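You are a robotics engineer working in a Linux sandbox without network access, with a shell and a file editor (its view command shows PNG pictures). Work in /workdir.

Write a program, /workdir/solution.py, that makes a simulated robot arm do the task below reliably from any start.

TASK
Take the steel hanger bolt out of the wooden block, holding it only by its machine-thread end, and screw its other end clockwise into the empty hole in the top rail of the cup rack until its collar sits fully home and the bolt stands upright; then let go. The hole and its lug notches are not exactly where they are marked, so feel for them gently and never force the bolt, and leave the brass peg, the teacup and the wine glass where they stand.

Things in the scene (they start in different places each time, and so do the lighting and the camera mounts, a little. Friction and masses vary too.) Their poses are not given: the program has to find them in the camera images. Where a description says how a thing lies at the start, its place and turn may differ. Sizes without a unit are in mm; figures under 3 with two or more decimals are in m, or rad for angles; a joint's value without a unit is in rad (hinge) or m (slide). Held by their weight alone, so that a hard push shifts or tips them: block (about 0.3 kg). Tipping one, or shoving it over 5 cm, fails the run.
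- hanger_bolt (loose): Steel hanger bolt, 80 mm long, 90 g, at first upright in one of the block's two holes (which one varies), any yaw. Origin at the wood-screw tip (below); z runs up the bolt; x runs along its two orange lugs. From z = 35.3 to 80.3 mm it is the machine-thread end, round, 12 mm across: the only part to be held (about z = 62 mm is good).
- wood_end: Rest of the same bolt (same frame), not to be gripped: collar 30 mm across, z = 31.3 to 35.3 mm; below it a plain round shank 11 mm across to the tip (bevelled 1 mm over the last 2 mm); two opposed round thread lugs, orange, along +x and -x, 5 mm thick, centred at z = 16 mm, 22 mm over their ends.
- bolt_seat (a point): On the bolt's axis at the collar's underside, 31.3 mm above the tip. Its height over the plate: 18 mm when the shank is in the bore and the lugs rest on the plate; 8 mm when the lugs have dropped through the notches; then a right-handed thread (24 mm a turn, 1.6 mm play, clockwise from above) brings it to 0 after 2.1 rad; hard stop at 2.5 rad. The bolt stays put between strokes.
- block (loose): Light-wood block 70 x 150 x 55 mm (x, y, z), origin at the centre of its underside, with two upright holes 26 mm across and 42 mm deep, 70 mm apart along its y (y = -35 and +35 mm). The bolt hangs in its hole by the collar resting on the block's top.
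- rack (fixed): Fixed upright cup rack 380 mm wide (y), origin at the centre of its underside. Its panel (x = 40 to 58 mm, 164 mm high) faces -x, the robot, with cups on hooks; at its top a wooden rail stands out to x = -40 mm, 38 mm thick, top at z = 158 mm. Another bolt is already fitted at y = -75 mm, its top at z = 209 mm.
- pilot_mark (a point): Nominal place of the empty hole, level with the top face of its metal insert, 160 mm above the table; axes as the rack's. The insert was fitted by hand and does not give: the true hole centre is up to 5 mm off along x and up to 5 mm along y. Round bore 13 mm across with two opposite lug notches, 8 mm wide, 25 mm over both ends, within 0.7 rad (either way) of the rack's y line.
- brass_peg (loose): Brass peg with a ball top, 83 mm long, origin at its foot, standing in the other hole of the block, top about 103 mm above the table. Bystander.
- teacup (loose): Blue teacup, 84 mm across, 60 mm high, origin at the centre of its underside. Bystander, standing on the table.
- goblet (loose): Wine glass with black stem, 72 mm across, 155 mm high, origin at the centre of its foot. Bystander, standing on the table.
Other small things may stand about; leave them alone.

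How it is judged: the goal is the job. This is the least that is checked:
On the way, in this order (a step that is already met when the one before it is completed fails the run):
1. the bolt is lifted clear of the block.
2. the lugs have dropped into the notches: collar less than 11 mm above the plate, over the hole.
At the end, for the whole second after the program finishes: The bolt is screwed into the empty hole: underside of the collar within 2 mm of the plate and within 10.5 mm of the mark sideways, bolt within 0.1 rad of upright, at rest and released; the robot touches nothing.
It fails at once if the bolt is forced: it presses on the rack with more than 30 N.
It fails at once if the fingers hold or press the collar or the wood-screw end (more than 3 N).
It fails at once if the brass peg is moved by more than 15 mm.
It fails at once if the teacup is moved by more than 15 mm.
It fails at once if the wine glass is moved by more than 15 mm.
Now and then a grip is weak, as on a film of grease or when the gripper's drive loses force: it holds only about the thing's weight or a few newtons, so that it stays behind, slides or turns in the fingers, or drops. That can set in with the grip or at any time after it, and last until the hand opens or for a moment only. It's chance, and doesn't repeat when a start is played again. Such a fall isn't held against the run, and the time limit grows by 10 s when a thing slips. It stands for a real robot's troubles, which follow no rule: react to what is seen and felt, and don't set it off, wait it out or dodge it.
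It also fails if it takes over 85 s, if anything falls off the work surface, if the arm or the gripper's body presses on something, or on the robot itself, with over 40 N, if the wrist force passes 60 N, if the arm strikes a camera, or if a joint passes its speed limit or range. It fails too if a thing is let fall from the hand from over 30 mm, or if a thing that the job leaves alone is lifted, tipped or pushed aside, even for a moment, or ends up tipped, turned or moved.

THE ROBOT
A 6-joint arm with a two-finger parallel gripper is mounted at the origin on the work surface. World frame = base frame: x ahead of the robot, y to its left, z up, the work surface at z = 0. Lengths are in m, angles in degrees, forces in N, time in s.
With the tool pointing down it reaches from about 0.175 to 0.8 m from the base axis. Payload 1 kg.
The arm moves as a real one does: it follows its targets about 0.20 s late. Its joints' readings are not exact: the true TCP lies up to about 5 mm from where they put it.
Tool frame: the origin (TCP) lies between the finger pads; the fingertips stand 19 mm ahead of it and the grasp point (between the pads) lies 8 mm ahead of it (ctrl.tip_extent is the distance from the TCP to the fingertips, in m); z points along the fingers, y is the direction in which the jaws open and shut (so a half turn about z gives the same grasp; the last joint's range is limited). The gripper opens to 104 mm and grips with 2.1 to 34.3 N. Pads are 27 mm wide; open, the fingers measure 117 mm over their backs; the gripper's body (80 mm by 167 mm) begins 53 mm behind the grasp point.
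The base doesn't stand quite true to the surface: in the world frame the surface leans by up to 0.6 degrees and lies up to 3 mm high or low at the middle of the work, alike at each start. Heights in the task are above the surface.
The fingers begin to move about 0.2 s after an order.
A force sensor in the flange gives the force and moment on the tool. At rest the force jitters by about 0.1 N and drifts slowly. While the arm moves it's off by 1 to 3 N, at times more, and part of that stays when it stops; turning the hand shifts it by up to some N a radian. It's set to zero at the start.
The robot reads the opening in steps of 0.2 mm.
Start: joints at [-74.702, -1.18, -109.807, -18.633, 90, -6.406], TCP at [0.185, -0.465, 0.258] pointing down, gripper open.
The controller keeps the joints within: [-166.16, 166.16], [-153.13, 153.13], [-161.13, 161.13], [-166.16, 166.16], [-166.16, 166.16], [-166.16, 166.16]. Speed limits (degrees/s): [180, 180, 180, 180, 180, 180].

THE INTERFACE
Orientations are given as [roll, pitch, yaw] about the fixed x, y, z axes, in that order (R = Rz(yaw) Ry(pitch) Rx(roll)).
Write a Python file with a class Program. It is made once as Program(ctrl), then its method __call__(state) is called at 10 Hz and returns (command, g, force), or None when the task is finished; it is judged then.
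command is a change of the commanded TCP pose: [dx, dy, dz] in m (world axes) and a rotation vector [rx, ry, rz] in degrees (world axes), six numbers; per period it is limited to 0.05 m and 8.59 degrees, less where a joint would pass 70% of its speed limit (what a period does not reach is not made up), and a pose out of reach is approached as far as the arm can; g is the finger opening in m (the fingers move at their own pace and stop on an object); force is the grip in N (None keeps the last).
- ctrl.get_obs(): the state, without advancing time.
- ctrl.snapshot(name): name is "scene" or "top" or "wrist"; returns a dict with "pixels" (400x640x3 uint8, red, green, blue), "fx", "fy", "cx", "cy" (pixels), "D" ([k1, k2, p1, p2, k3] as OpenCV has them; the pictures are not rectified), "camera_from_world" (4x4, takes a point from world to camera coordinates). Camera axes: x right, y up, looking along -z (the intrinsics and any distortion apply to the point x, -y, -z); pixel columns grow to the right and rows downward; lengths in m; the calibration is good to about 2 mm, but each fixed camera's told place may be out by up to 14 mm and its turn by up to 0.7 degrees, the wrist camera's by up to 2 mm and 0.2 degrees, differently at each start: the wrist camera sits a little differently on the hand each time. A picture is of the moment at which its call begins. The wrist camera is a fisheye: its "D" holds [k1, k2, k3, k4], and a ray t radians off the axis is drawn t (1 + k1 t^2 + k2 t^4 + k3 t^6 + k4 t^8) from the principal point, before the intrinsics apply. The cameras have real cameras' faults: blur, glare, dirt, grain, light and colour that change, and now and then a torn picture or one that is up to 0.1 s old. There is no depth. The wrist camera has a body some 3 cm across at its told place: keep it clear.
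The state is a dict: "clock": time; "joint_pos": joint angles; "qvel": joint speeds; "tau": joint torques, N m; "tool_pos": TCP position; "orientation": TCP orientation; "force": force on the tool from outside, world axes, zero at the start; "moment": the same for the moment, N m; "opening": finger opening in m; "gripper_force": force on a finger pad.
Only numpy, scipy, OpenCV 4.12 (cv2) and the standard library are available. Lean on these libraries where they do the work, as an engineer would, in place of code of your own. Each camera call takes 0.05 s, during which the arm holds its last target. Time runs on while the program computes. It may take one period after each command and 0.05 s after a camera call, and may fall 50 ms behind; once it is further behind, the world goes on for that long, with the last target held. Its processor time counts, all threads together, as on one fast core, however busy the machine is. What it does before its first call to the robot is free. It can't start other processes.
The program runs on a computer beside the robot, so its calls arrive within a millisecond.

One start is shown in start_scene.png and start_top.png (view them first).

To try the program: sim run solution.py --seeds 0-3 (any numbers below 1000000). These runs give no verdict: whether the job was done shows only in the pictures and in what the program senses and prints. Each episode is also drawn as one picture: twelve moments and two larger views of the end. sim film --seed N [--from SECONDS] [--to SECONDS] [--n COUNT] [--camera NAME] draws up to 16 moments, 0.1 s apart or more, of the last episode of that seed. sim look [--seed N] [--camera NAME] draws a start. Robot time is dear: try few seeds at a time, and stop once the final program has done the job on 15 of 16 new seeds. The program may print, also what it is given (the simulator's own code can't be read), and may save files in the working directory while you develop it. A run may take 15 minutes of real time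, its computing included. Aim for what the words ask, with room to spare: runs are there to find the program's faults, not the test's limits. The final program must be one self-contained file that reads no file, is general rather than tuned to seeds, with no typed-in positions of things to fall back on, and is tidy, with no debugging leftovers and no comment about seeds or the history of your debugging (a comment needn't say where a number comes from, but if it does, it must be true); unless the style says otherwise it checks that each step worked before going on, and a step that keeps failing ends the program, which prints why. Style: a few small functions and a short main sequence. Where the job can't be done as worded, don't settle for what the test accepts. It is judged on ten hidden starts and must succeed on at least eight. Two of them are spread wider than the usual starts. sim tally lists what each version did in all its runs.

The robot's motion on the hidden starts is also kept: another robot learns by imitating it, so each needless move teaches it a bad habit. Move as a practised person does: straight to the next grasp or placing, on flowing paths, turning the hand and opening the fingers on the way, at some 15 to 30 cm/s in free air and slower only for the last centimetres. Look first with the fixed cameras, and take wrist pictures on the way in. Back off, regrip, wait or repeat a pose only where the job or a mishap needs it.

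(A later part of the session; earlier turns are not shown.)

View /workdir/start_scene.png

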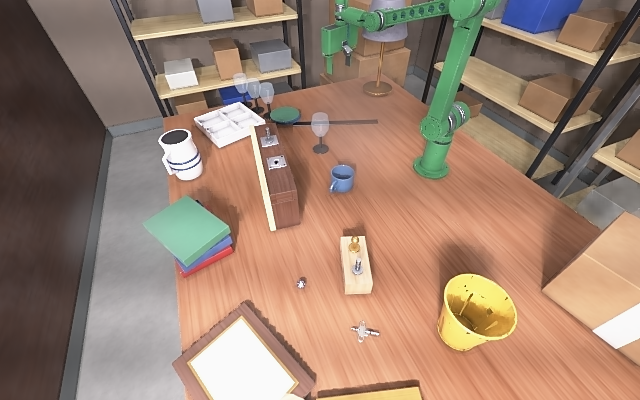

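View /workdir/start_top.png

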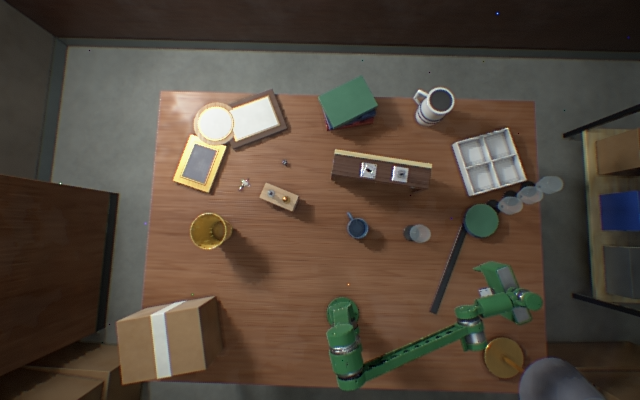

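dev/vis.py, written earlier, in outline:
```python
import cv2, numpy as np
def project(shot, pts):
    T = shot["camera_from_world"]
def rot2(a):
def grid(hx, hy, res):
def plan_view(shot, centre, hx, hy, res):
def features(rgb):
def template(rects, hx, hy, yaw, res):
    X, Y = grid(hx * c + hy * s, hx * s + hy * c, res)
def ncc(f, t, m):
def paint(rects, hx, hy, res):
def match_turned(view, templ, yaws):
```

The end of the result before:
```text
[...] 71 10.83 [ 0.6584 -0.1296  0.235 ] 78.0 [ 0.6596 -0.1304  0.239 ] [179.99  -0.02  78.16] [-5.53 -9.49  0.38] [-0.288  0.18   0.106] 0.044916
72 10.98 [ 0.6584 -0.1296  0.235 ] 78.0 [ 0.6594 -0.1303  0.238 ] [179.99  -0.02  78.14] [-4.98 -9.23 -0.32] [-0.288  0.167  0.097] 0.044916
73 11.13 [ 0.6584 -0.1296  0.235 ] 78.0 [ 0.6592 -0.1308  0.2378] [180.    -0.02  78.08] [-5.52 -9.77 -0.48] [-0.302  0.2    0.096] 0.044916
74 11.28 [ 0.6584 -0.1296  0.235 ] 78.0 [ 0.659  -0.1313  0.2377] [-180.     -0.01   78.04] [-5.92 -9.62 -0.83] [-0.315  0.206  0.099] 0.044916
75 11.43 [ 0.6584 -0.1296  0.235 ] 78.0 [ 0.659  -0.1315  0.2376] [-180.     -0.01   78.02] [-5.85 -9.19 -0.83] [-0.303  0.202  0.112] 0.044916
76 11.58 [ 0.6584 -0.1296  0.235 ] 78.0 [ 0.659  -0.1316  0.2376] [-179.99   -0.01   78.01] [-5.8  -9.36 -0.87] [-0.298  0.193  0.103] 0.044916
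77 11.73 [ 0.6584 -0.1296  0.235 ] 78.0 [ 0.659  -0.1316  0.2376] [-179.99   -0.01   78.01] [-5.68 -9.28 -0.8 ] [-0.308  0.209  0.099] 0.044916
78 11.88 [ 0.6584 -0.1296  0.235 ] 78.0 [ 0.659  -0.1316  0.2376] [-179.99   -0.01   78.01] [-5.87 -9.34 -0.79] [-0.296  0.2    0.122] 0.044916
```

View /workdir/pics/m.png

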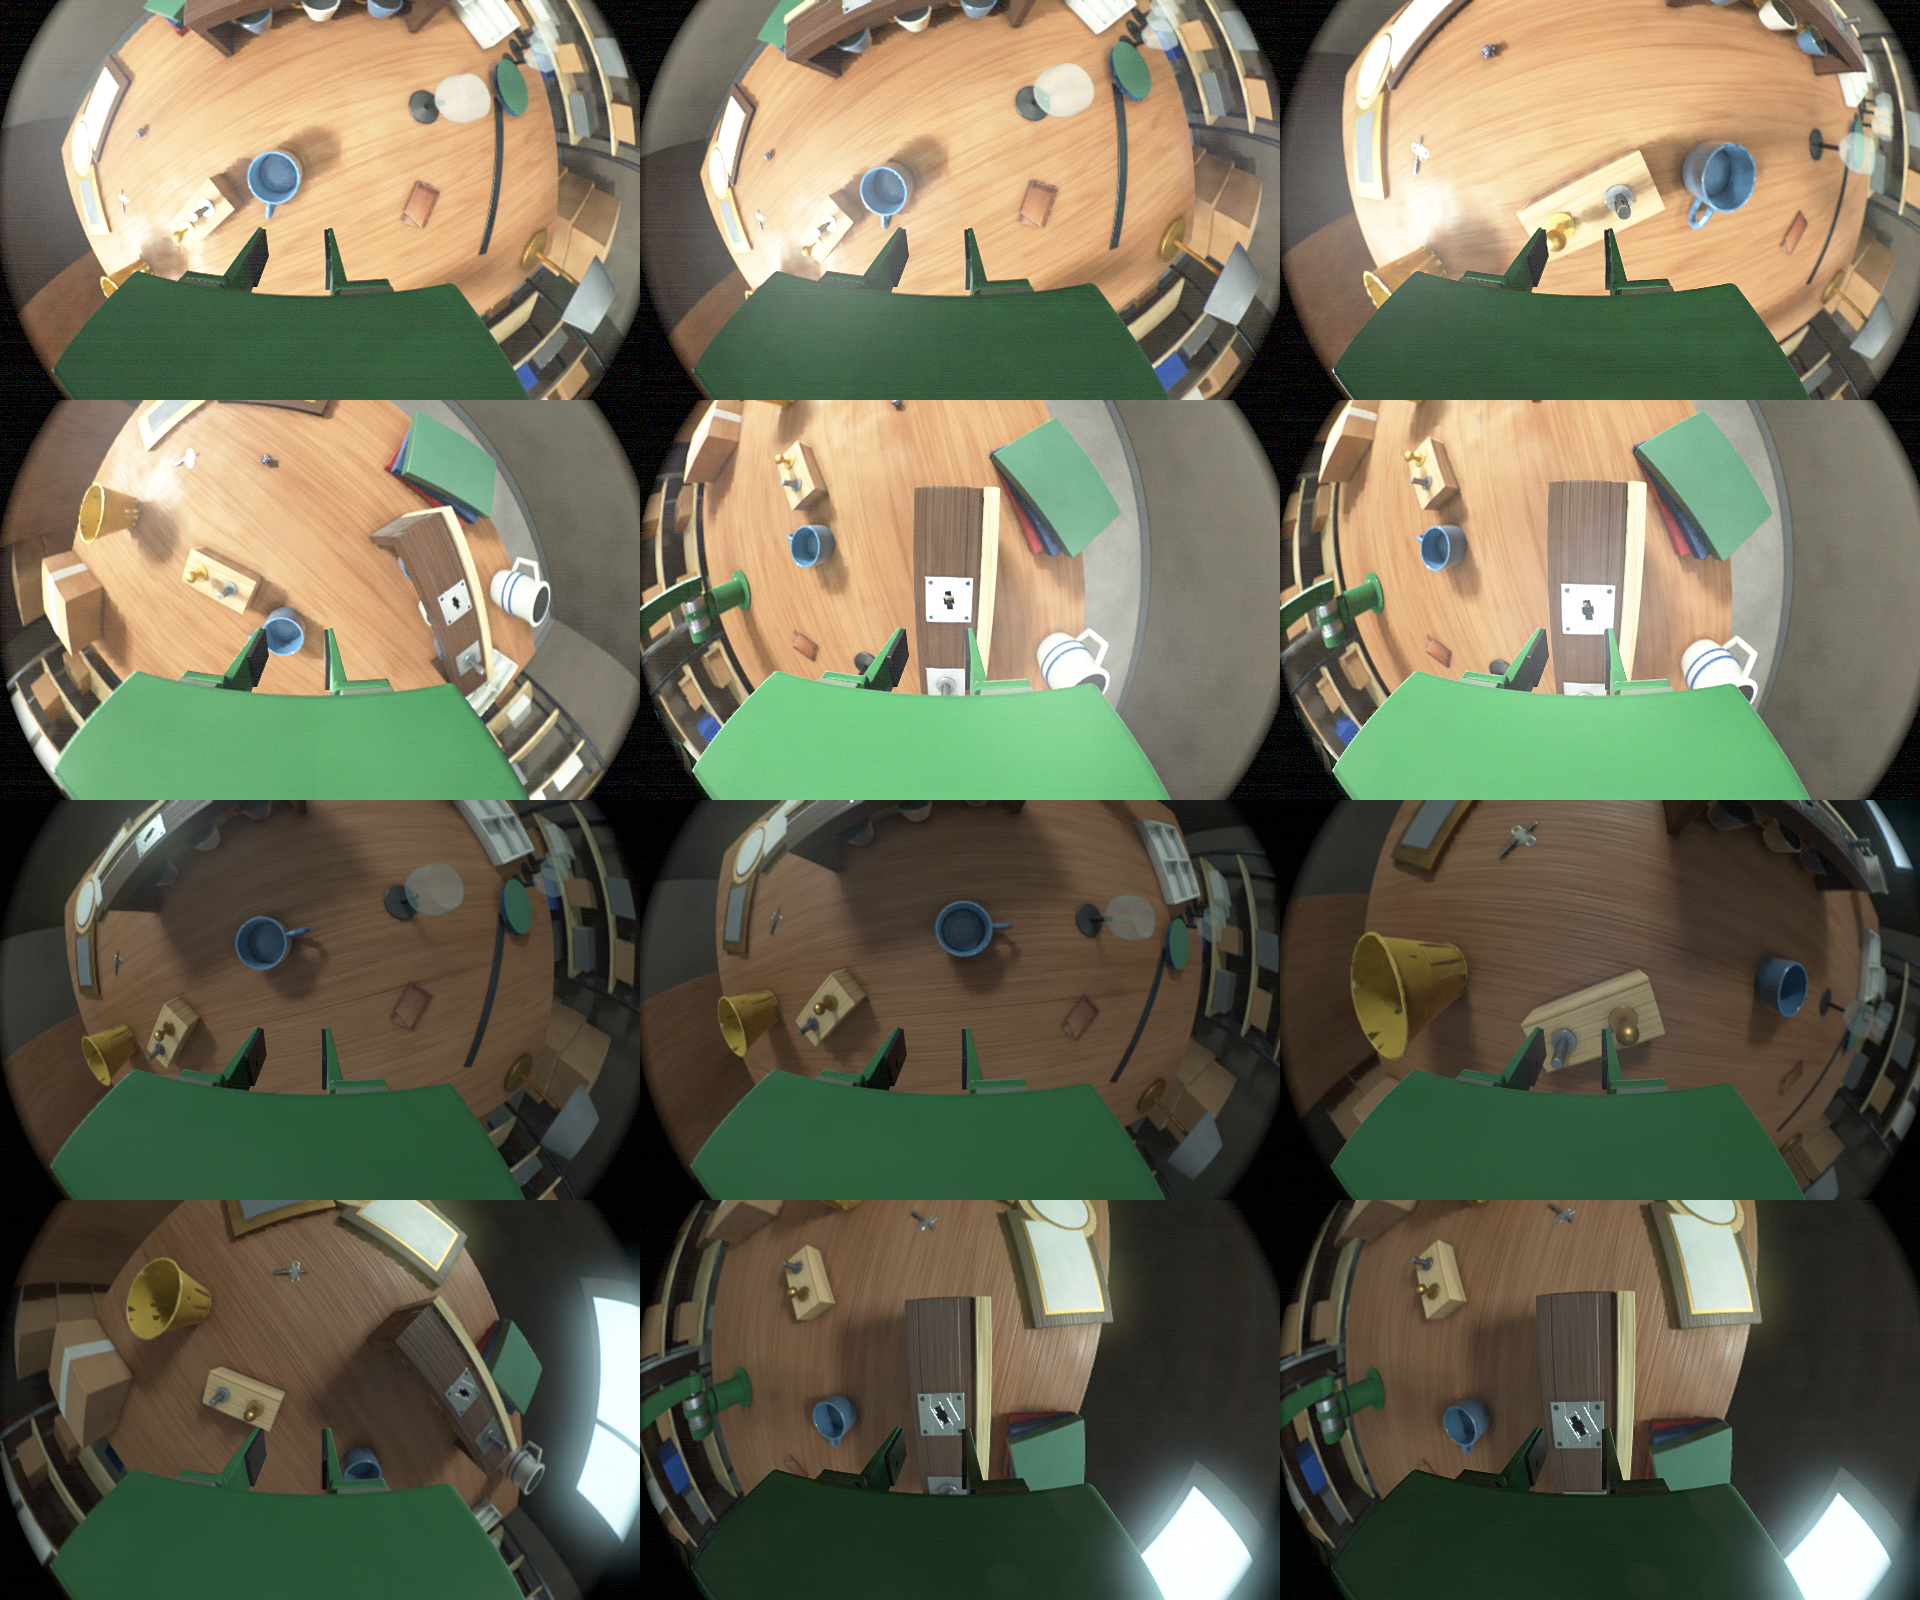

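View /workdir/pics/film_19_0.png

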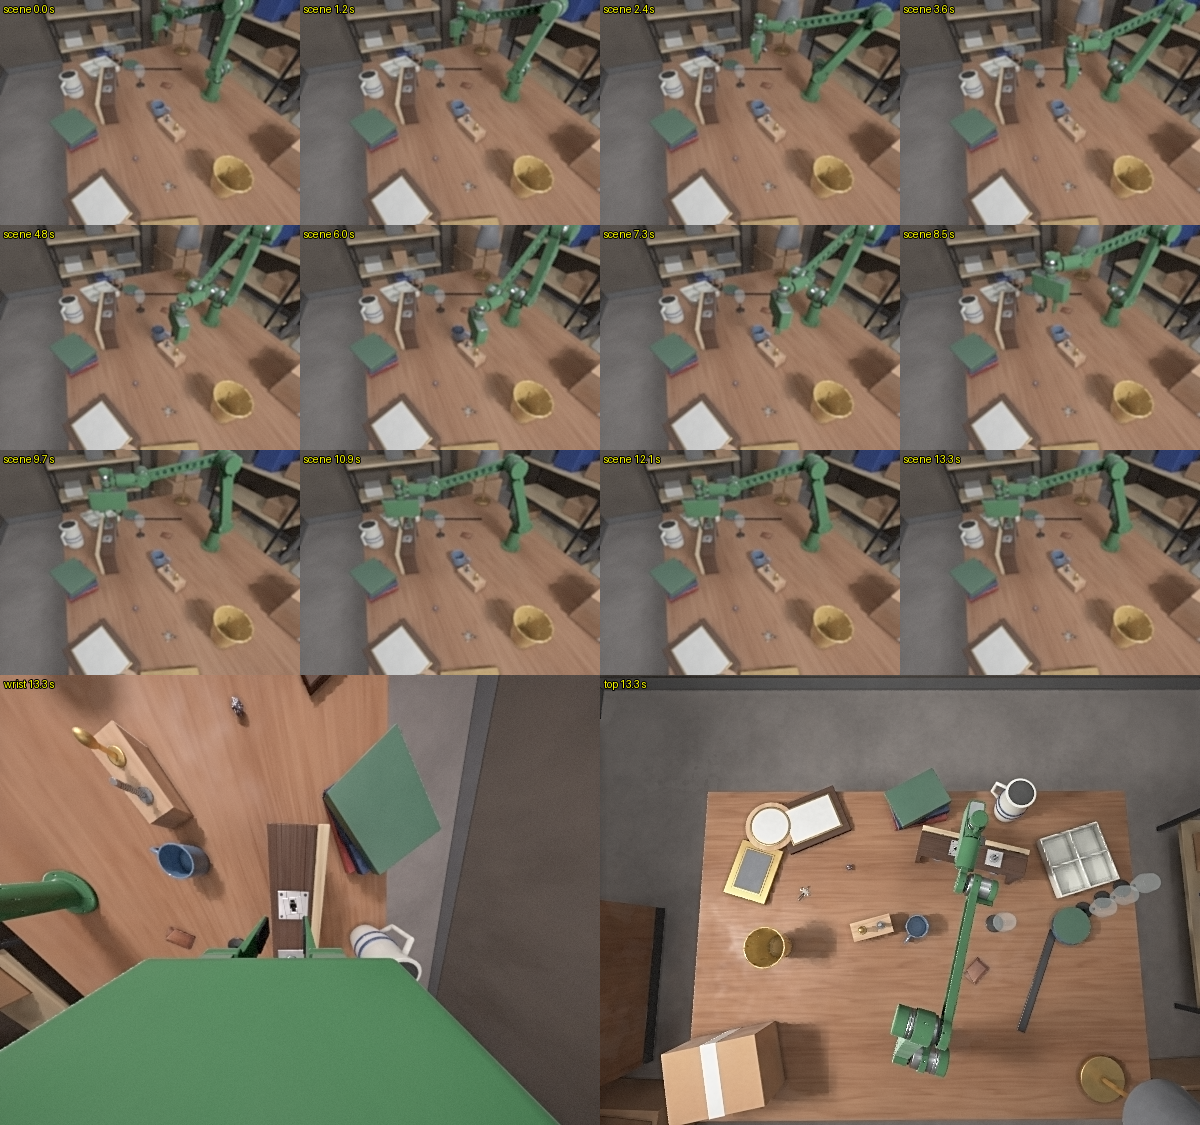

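```bash
cd /workdir; rm data/f1799216428690513925.pkl; cat > dev/a2.py <<'E'
import pickle,glob,cv2,numpy as np,sys
sys.path.insert(0,'dev');from vis import *
from scipy.spatial.transform import Rotation as Rot
np.set_printoptions(precision=4,suppress=True,linewidth=200)
rows=[]
for f in sorted(glob.glob('data/f*')):
    info,log=pickle.load(open(f,'rb'))
    z=np.array([l['cmd'][2] for l in log]);k=z.argmin()
    b=info['b'];r=info['r'];h=r[:2]+rot2(r[2])@[0,.05]
    rows.append(np.hstack([plan_view(log[i]['w'],np.array([*b[:2],.057]),.095,.095,.0006)[::-1,::-1,::-1] for i in (k-9,k-7,k-5,k-3,k-1,k+6)]))
    rows.append(np.hstack([plan_view(log[i]['w'],np.array([*h,.16]),.095/2,.095/2,.0003)[::-1,::-1,::-1] for i in (-22,-19,-16,-13,-10,-1)]))
    for i in (5,20,30,50,55,-1):
        l=log[i];W=np.linalg.inv(l['w']['camera_from_world'])
        for s in l['st'],l['st2']:
            R=Rot.from_euler('xyz',s['orientation'],degrees=True).as_matrix()
            print(i,R.T@(W[:3,3]-s['tool_pos']),end=' ')
        print()
    print(R.T@W[:3,:3])
cv2.imwrite('pics/m.png',np.vstack(rows))
E
python3 dev/a2.py
```

View /workdir/pics/m.png

```text
5 [ 0.0803  0.019  -0.1287] 5 [ 0.0843  0.0284 -0.1286] 
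20 [ 0.0803  0.019  -0.1287] 20 [ 0.0822  0.0291 -0.1295] 
30 [ 0.0803  0.019  -0.1287] 30 [ 0.0802  0.0197 -0.1343] 
50 [ 0.0803  0.019  -0.1287] 50 [ 0.077   0.0181 -0.1246] 
55 [ 0.0803  0.019  -0.1287] 55 [ 0.0777  0.0139 -0.1289] 
-1 [ 0.0803  0.019  -0.1287] -1 [ 0.0803  0.019  -0.1287] 
[[-0.0003  0.9548  0.2971]
 [ 1.      0.0002  0.0002]
 [ 0.0001  0.2971 -0.9548]]
5 [ 0.0803  0.019  -0.1287] 5 [ 0.0843  0.0284 -0.1286] 
20 [ 0.0803  0.019  -0.1287] 20 [ 0.0823  0.0296 -0.1295] 
30 [ 0.0803  0.019  -0.1287] 30 [ 0.0788  0.0273 -0.1292] 
50 [ 0.0803  0.019  -0.1287] 50 [ 0.0803  0.019  -0.1219] 
55 [ 0.0803  0.019  -0.1287] 55 [ 0.0772  0.0182 -0.1244] 
-1 [ 0.0803  0.019  -0.1287] -1 [ 0.0803  0.019  -0.1287] 
[[-0.0003  0.9548  0.2971]
 [ 1.      0.0002  0.0002]
 [ 0.0001  0.2971 -0.9548]]
[ WARN:0@2.569] global loadsave.cpp:1063 imwrite_ Unsupported depth image for selected encoder is fallbacked to CV_8U.
```

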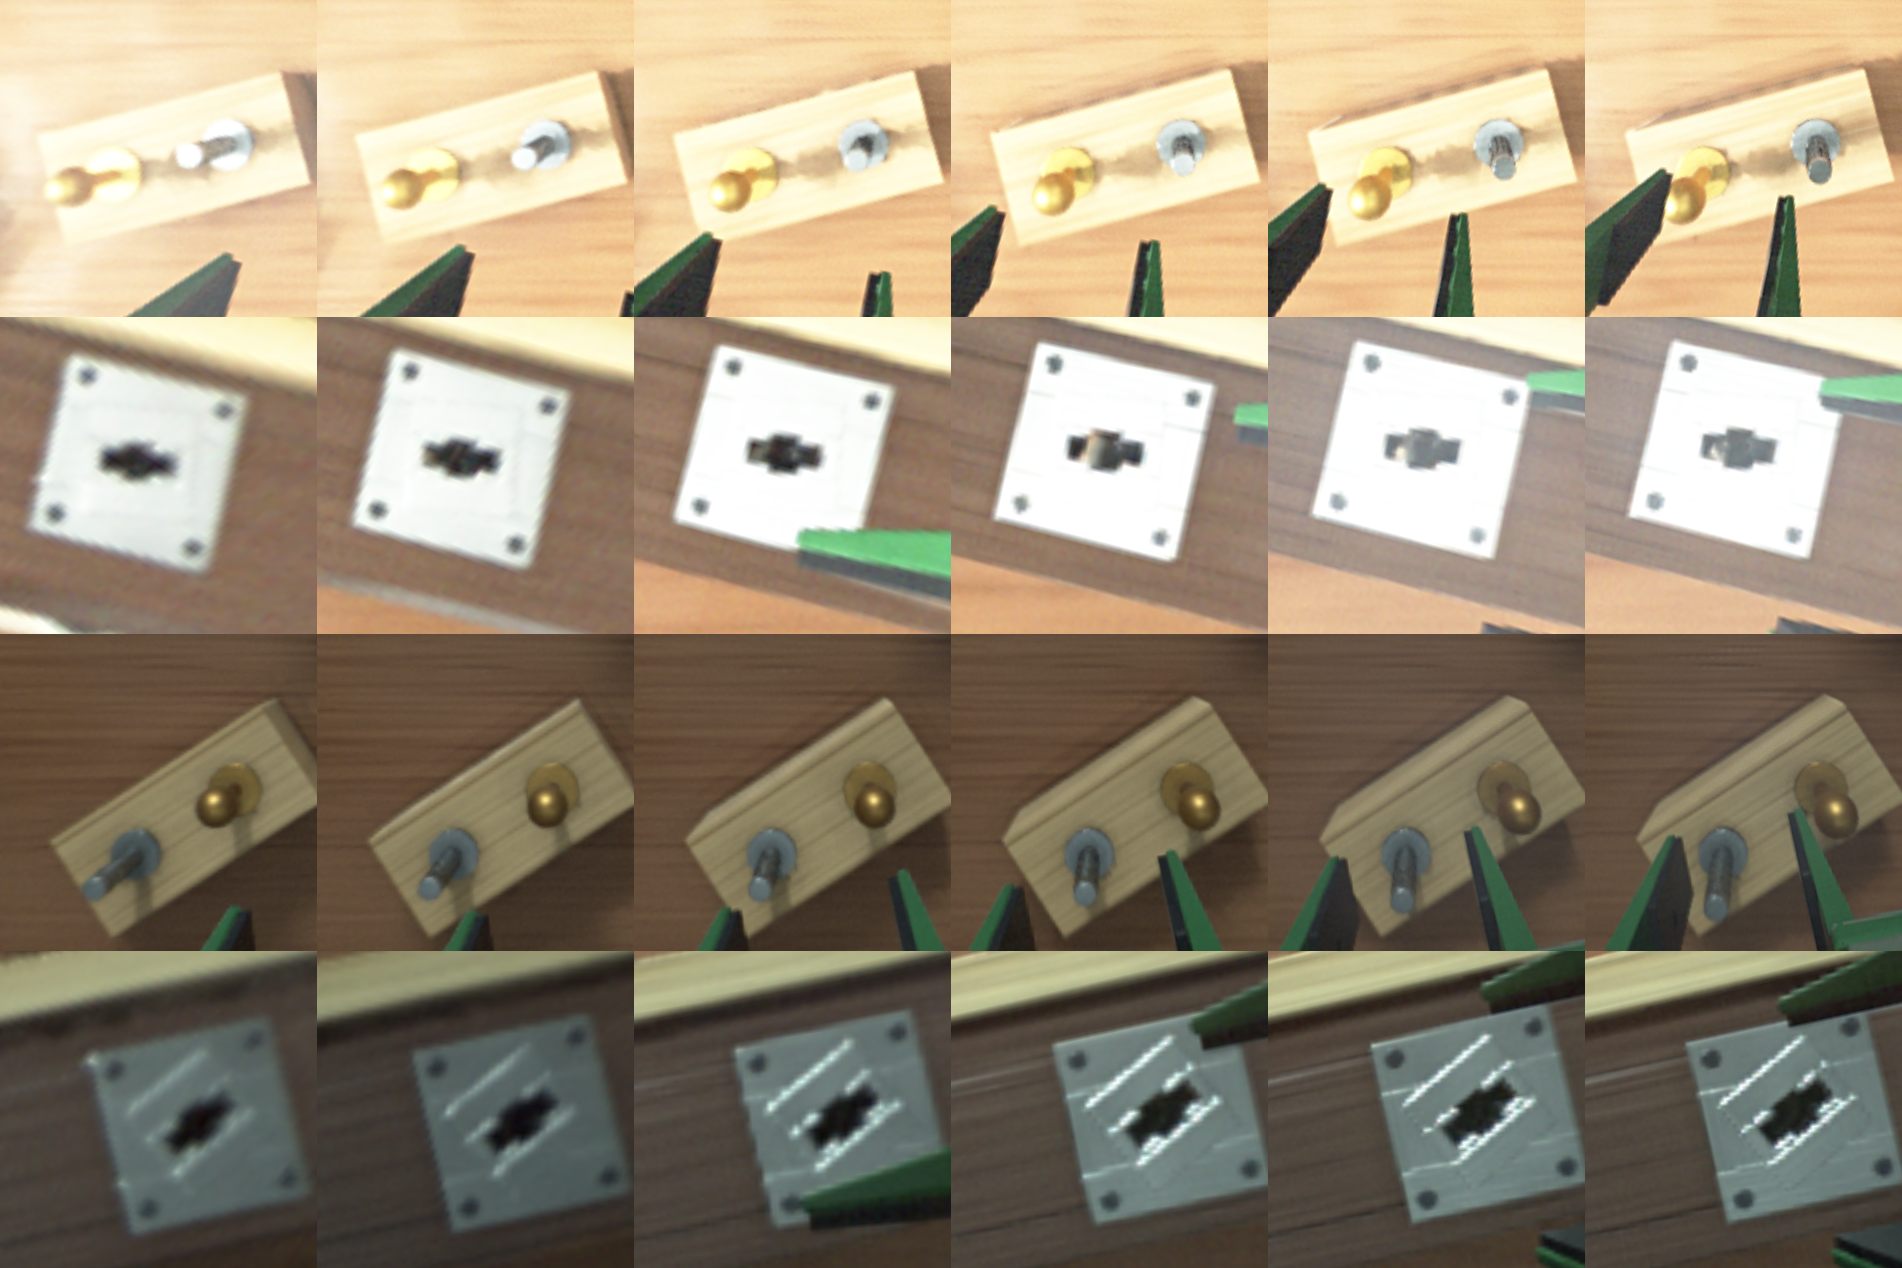

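```bash
cd /workdir; cat >> dev/vis.py <<'E'

from scipy.optimize import minimize
def eye(shot):
    return np.linalg.inv(shot["camera_from_world"])[:3, 3]
def arc(r, mid=0.0, half=np.pi, n=32, at=0j):
    u = np.exp(1j * (mid + half * (np.arange(n) + 0.5 - n / 2) * 2 / n))
    return np.array([at + r * u, u])
def side(a, b, n):
    return np.array([np.linspace(a, b, n), np.full(n, 1j * (b - a) / abs(b - a))])
class Edges:
    RES = 0.0006
    def __init__(self, shot, centre, half):
        self.eye, self.centre = eye(shot), centre
        self.rgb = plan_view(shot, centre, half, half, self.RES)
        img = cv2.GaussianBlur(np.sqrt(self.rgb), (0, 0), 1.0)
        g = cv2.Sobel(img, -1, 0, 1) + 1j * cv2.Sobel(img, -1, 1, 0)
        g = g @ np.array([[.33,1,.5],[.33,0,-1],[.33,-1,.5]],np.float32)
        power = (abs(g) ** 2).sum(2)
        field = (g * g).sum(2) / (power + 2 * np.median(power)+1e-3) ** 0.8
        field /= np.percentile(abs(field),98)
        self.field = np.dstack([field.real, field.imag]).astype(np.float32)
    def score(self, outline, shift, turn=0.0, scale=1.0):
        shift, turn, scale = (a.reshape(-1, 1) for a in np.broadcast_arrays(shift, turn, scale))
        spin = np.exp(1j * turn)
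        p = (outline[0] * spin * scale + shift) / self.RES + (len(self.field) // 2) * (1 + 1j)
        f = cv2.remap(self.field, p.imag.astype(np.float32), p.real.astype(np.float32), cv2.INTER_LINEAR)
        return ((f[..., 0] - 1j * f[..., 1]) * (outline[1] * spin) ** 2).real.mean(1)
    def fit(self, outline, reach, turns=(0.0,), free=2):
        x, y = grid(reach, reach, 0.0012)
        shift, turn = (a.ravel() for a in np.meshgrid((x + 1j * y).ravel(), turns))
        k = self.score(outline, shift, turn).argmax()
        def unpack(q):
            q = np.r_[q, 0, 0]
            return shift[k] + 0.001 * (q[0] + 1j * q[1]), turn[k] + 0.03 * q[3], 1 + 0.03 * q[2]
        best = minimize(lambda q: -self.score(outline, *unpack(q))[0], np.zeros(free), method="Nelder-Mead",
                        options=dict(initial_simplex=np.r_[np.zeros((1, free)), np.eye(free)], xatol=0.03, fatol=1e-3))
        s, t, sc = unpack(best.x)
        return self.eye + (self.centre + [s.real, s.imag, 0] - self.eye) / sc, t, -best.fun, s, sc
def plate(h=.028,k=.021):
    return np.hstack([side(h*(1-.9j),h*(1+.9j),14)*1j**i for i in range(4)]+[arc(.0025,n=6,at=k*(1+1j)*1j**i) for i in range(4)])
KEY=np.hstack([s*o for s in(1,-1) for o in(side(.006+.004j,.012+.004j,5),side(.006-.004j,.012-.004j,5),side(.0125-.003j,.0125+.003j,4),arc(.0065,np.pi/2,.7,6))])
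def bolt_outline(centre, cam):
    lean = complex(*(centre - cam)[:2])
    k = (cam[2]-centre[2])/(cam[2]-centre[2]-.045)
    top = lean*(k-1); u=lean/abs(lean)
    return np.hstack([arc(.015,np.angle(-lean),2.5,36),arc(.006*k,np.angle(lean),np.pi/2,8,top)]+[side(s*.006j*u,top+s*.006j*k*u,6) for s in(1,-1)])
E
cat > dev/a3.py <<'E'
import pickle,glob,cv2,numpy as np,sys,time
sys.path.insert(0,'dev');from vis import *
np.set_printoptions(precision=4,suppress=True,linewidth=200)
rows=[]
def draw(E,o,s,t,sc):
    im=cv2.resize(E.rgb[...,::-1],None,fx=2,fy=2).clip(0,255).astype('u1')
    for p in (o[0]*np.exp(1j*t)*sc+s)/E.RES+len(E.rgb)//2*(1+1j): cv2.circle(im,(round(p.imag*2+.5),round(p.real*2+.5)),1,(0,0,255),-1)
    return cv2.resize(im,(320,320))
for f in sorted(glob.glob('data/f*')):
    info,log=pickle.load(open(f,'rb'))
    z=np.array([l['cmd'][2] for l in log]);k=z.argmin()
    b=info['b'];r=info['r'];h=r[:2]+rot2(r[2])@[0,.05]
    for sg in(1,-1):
      c=np.array([*(b[:2]+rot2(b[2])@[0,.035*sg]),.059]);R=[]
      for i in (k-9,k-7,k-5,k-3,k-1,k+6):
        t0=time.time();E=Edges(log[i]['w'],c,.055);o=bolt_outline(c,E.eye)
        p,t,sc,s,k_=E.fit(o,.025,free=2);p2=E.fit(o,.025,free=3)[0];print('bolt',sg,p,p2,'%.2f %.3f'%(sc,time.time()-t0));R.append(draw(E,o,s,t,k_))
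      rows.append(np.hstack(R))
    R=[]
    for i in (-22,-19,-16,-13,-10,-1):
        t0=time.time();E=Edges(log[i]['w'],np.array([*h,.16]),.06);o=plate()
        p,t,sc,s,k_=E.fit(o,.025,r[2]+np.radians([-5,0,5]),free=4);ts=t+np.pi/2+np.linspace(-.8,.8,65);ks=E.score(KEY,s,ts,k_)
        print('plate',p,np.degrees([t,ts[ks.argmax()]]),'%.2f %.2f %.3f'%(sc,ks.max(),time.time()-t0));R.append(draw(E,np.hstack([o,KEY*np.exp(1j*(ts[ks.argmax()]-t))]),s,t,k_))
    rows.append(np.hstack(R))
cv2.imwrite('pics/m.png',np.vstack(rows))
E
python3 dev/a3.py
```

View /workdir/pics/m.png

```text
bolt 1 [0.3864 0.2101 0.059 ] [0.3858 0.2119 0.056 ] 0.55 0.089
bolt 1 [0.3864 0.2065 0.059 ] [0.3867 0.2057 0.0605] 0.34 0.060
bolt 1 [0.3872 0.2072 0.059 ] [0.3904 0.2041 0.0693] 0.37 0.047
bolt 1 [0.3886 0.2079 0.059 ] [0.3915 0.2052 0.0689] 0.38 0.048
bolt 1 [0.3892 0.2071 0.059 ] [0.3917 0.2049 0.0666] 0.35 0.053
bolt 1 [0.3894 0.2069 0.059 ] [0.3892 0.2071 0.0586] 0.32 0.064
bolt -1 [0.4044 0.1427 0.059 ] [0.4042 0.1434 0.0573] 0.75 0.056
bolt -1 [0.4044 0.1423 0.059 ] [0.4025 0.1449 0.048 ] 0.78 0.057
bolt -1 [0.4048 0.1422 0.059 ] [0.4018 0.1435 0.0428] 0.61 0.058
bolt -1 [0.4049 0.142  0.059 ] [0.4019 0.1416 0.0454] 0.61 0.054
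bolt -1 [0.4052 0.1418 0.059 ] [0.4028 0.1411 0.0506] 0.60 0.061
bolt -1 [0.4058 0.1418 0.059 ] [0.402  0.1408 0.0468] 0.56 0.061
plate [ 0.6624 -0.1244  0.1594] [-13.7502  84.8442] 0.88 0.75 0.186
plate [ 0.6636 -0.1261  0.1593] [-13.8019  84.7925] 0.92 0.77 0.108
plate [ 0.665  -0.1277  0.1592] [-13.3514  85.243 ] 0.80 0.75 0.088
plate [ 0.6657 -0.1285  0.1604] [-13.6617  84.9327] 0.90 0.73 0.098
plate [ 0.666  -0.129   0.1591] [-13.3378  85.2565] 0.84 0.70 0.093
plate [ 0.6658 -0.1292  0.158 ] [-13.9918  84.6026] 0.80 0.72 0.106
bolt 1 [0.2925 0.3232 0.059 ] [0.2899 0.3258 0.0527] 0.67 0.062
bolt 1 [0.2927 0.3231 0.059 ] [0.2907 0.3243 0.0545] 0.63 0.052
bolt 1 [0.2929 0.3229 0.059 ] [0.2925 0.323  0.0579] 0.64 0.058
bolt 1 [0.2933 0.3231 0.059 ] [0.2932 0.3231 0.0589] 0.65 0.052
bolt 1 [0.2934 0.3233 0.059 ] [0.2951 0.3231 0.0622] 0.61 0.055
bolt 1 [0.294  0.3235 0.059 ] [0.2941 0.3236 0.0592] 0.58 0.056
bolt -1 [0.3316 0.2641 0.059 ] [0.3346 0.2612 0.0693] 0.50 0.056
bolt -1 [0.3312 0.2653 0.059 ] [0.3366 0.2633 0.0797] 0.46 0.051
bolt -1 [0.3316 0.266  0.059 ] [0.3369 0.2669 0.0801] 0.46 0.051
bolt -1 [0.3329 0.2659 0.059 ] [0.3392 0.27   0.086 ] 0.47 0.056
bolt -1 [0.3334 0.2661 0.059 ] [0.3398 0.2709 0.0842] 0.36 0.058
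bolt -1 [0.3339 0.2662 0.059 ] [0.3384 0.2688 0.0741] 0.37 0.056
plate [0.6421 0.1252 0.1621] [ 13.0834 128.8665] 0.63 0.66 0.144
plate [0.6436 0.1231 0.1614] [ 12.8823 128.6654] 0.71 0.70 0.135
plate [0.6456 0.1211 0.1598] [ 12.8393 128.6224] 0.58 0.72 0.133
plate [0.6465 0.1207 0.161 ] [ 13.0378 130.2533] 0.66 0.71 0.148
plate [0.6469 0.1203 0.1602] [ 13.1274 127.4781] 0.77 0.67 0.133
plate [0.647  0.1205 0.1603] [ 13.062  128.8451] 0.67 0.68 0.120
```

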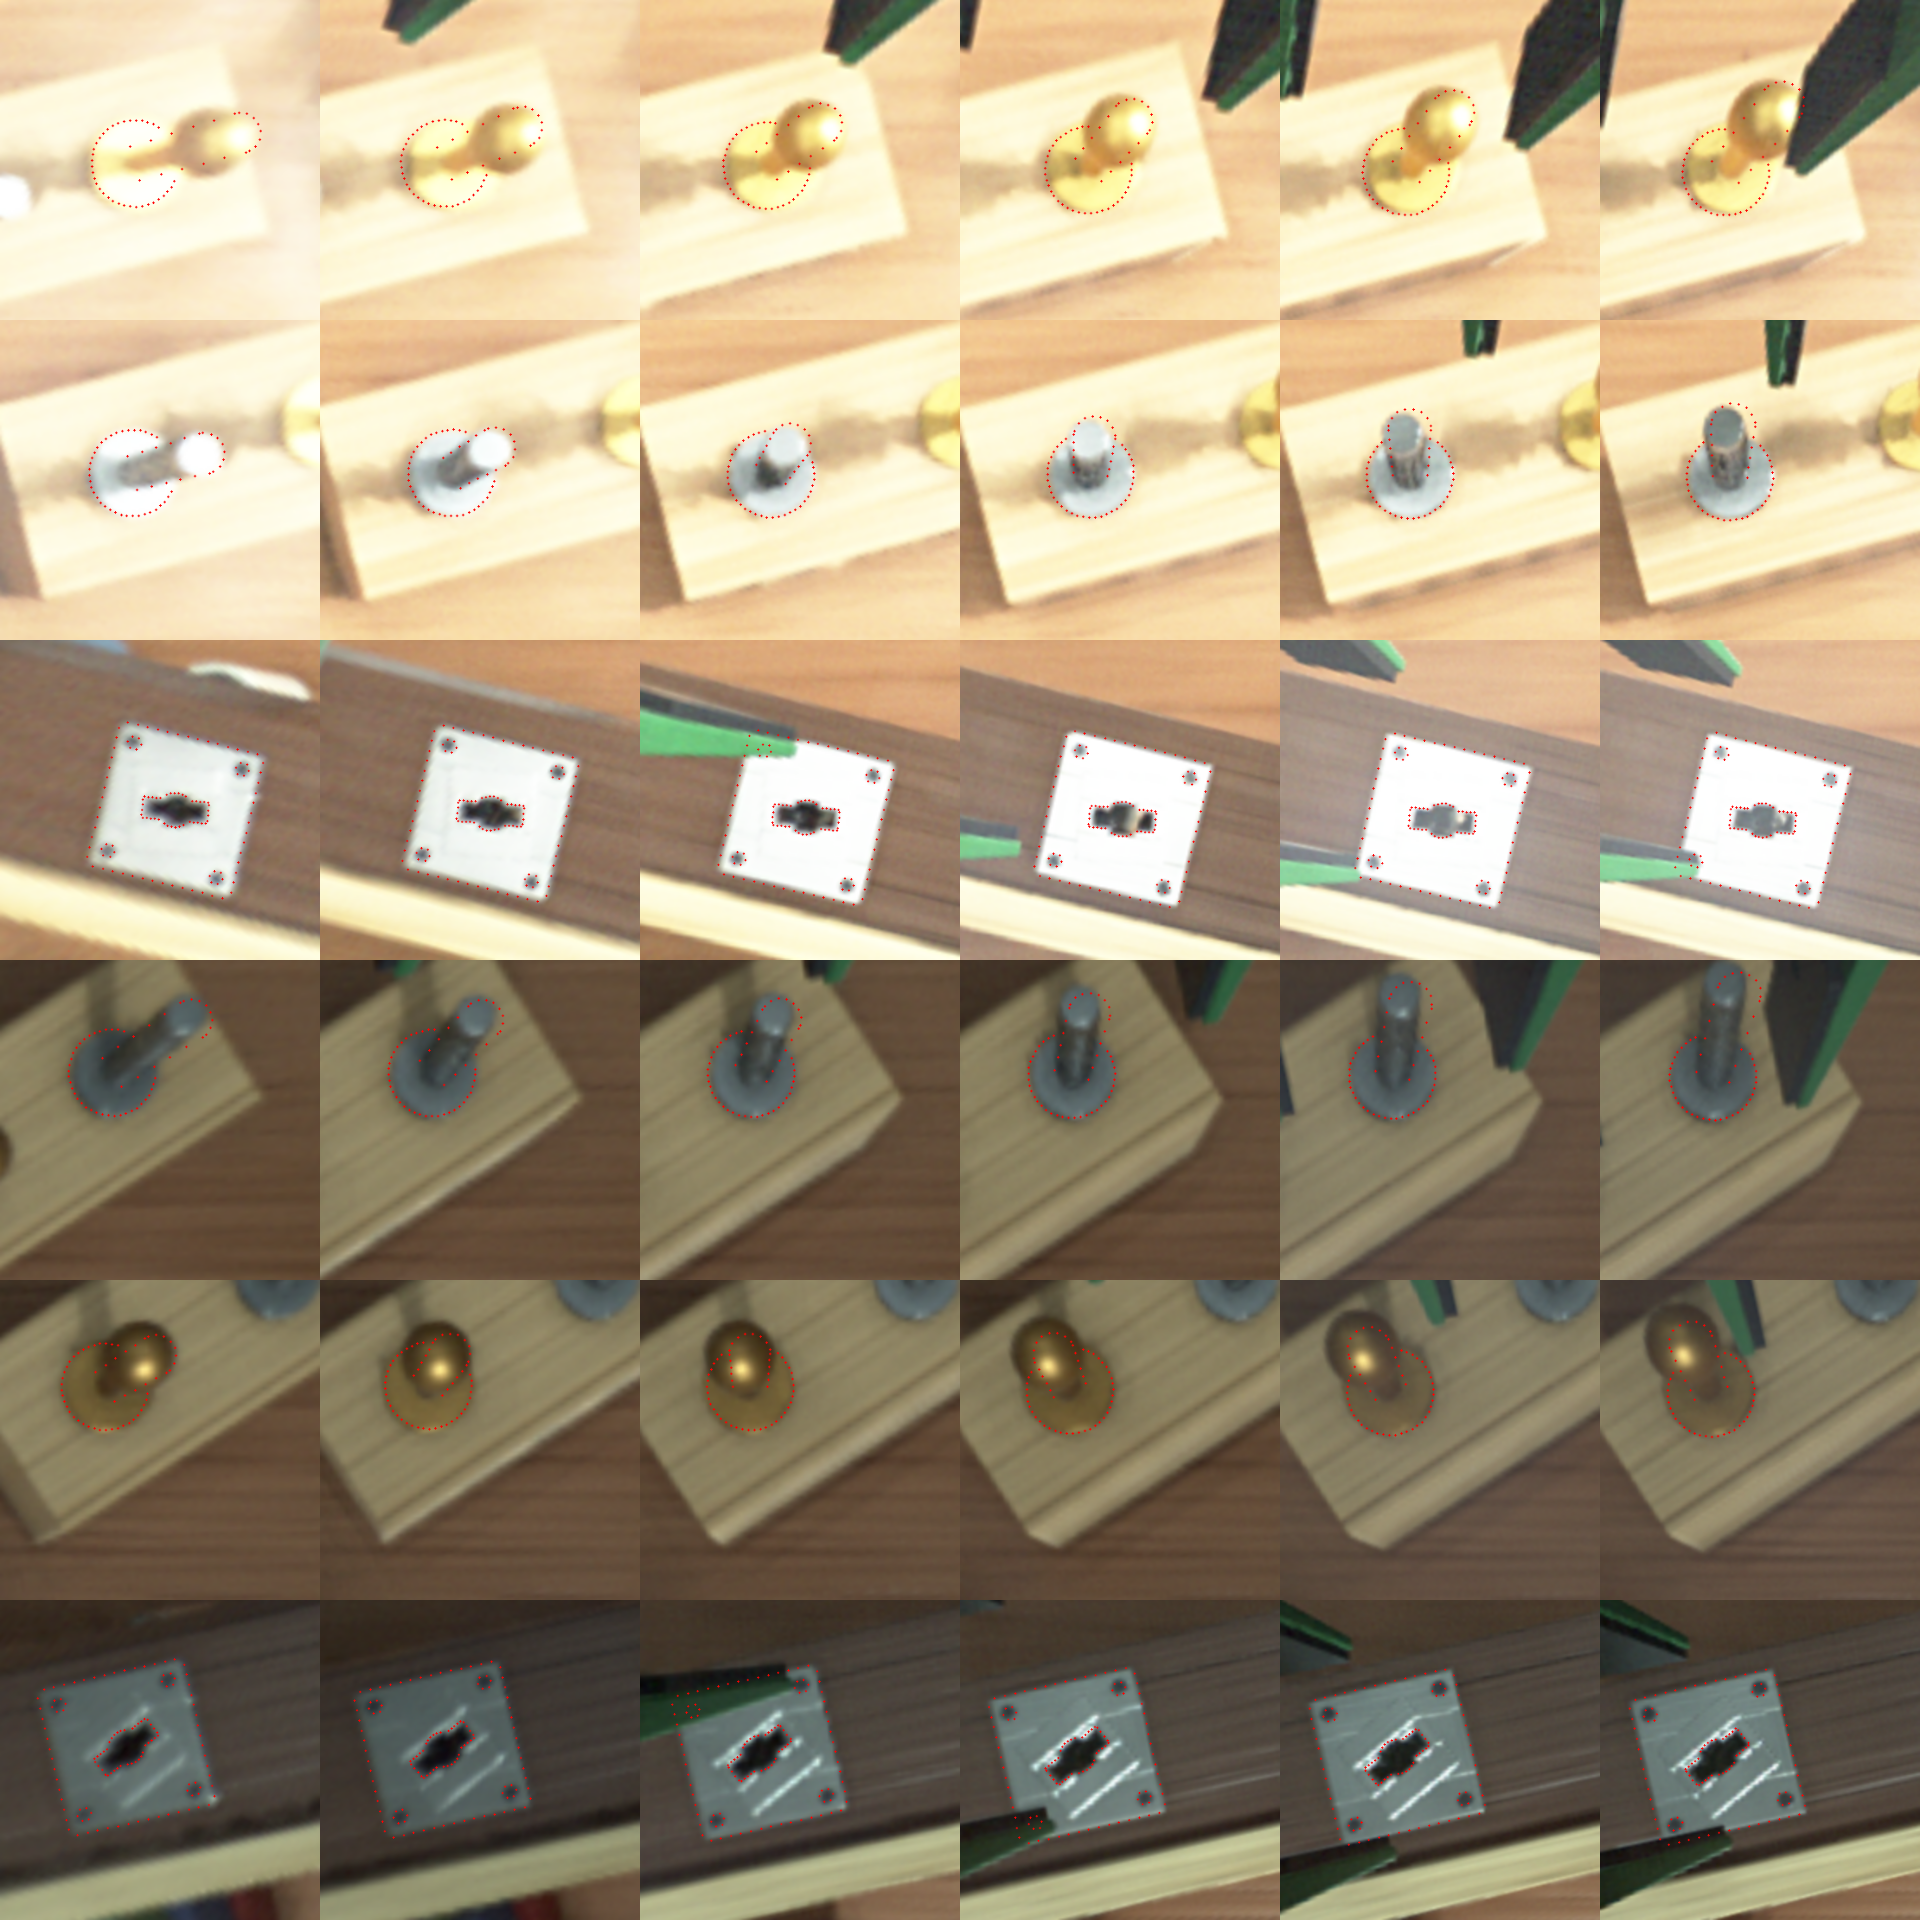

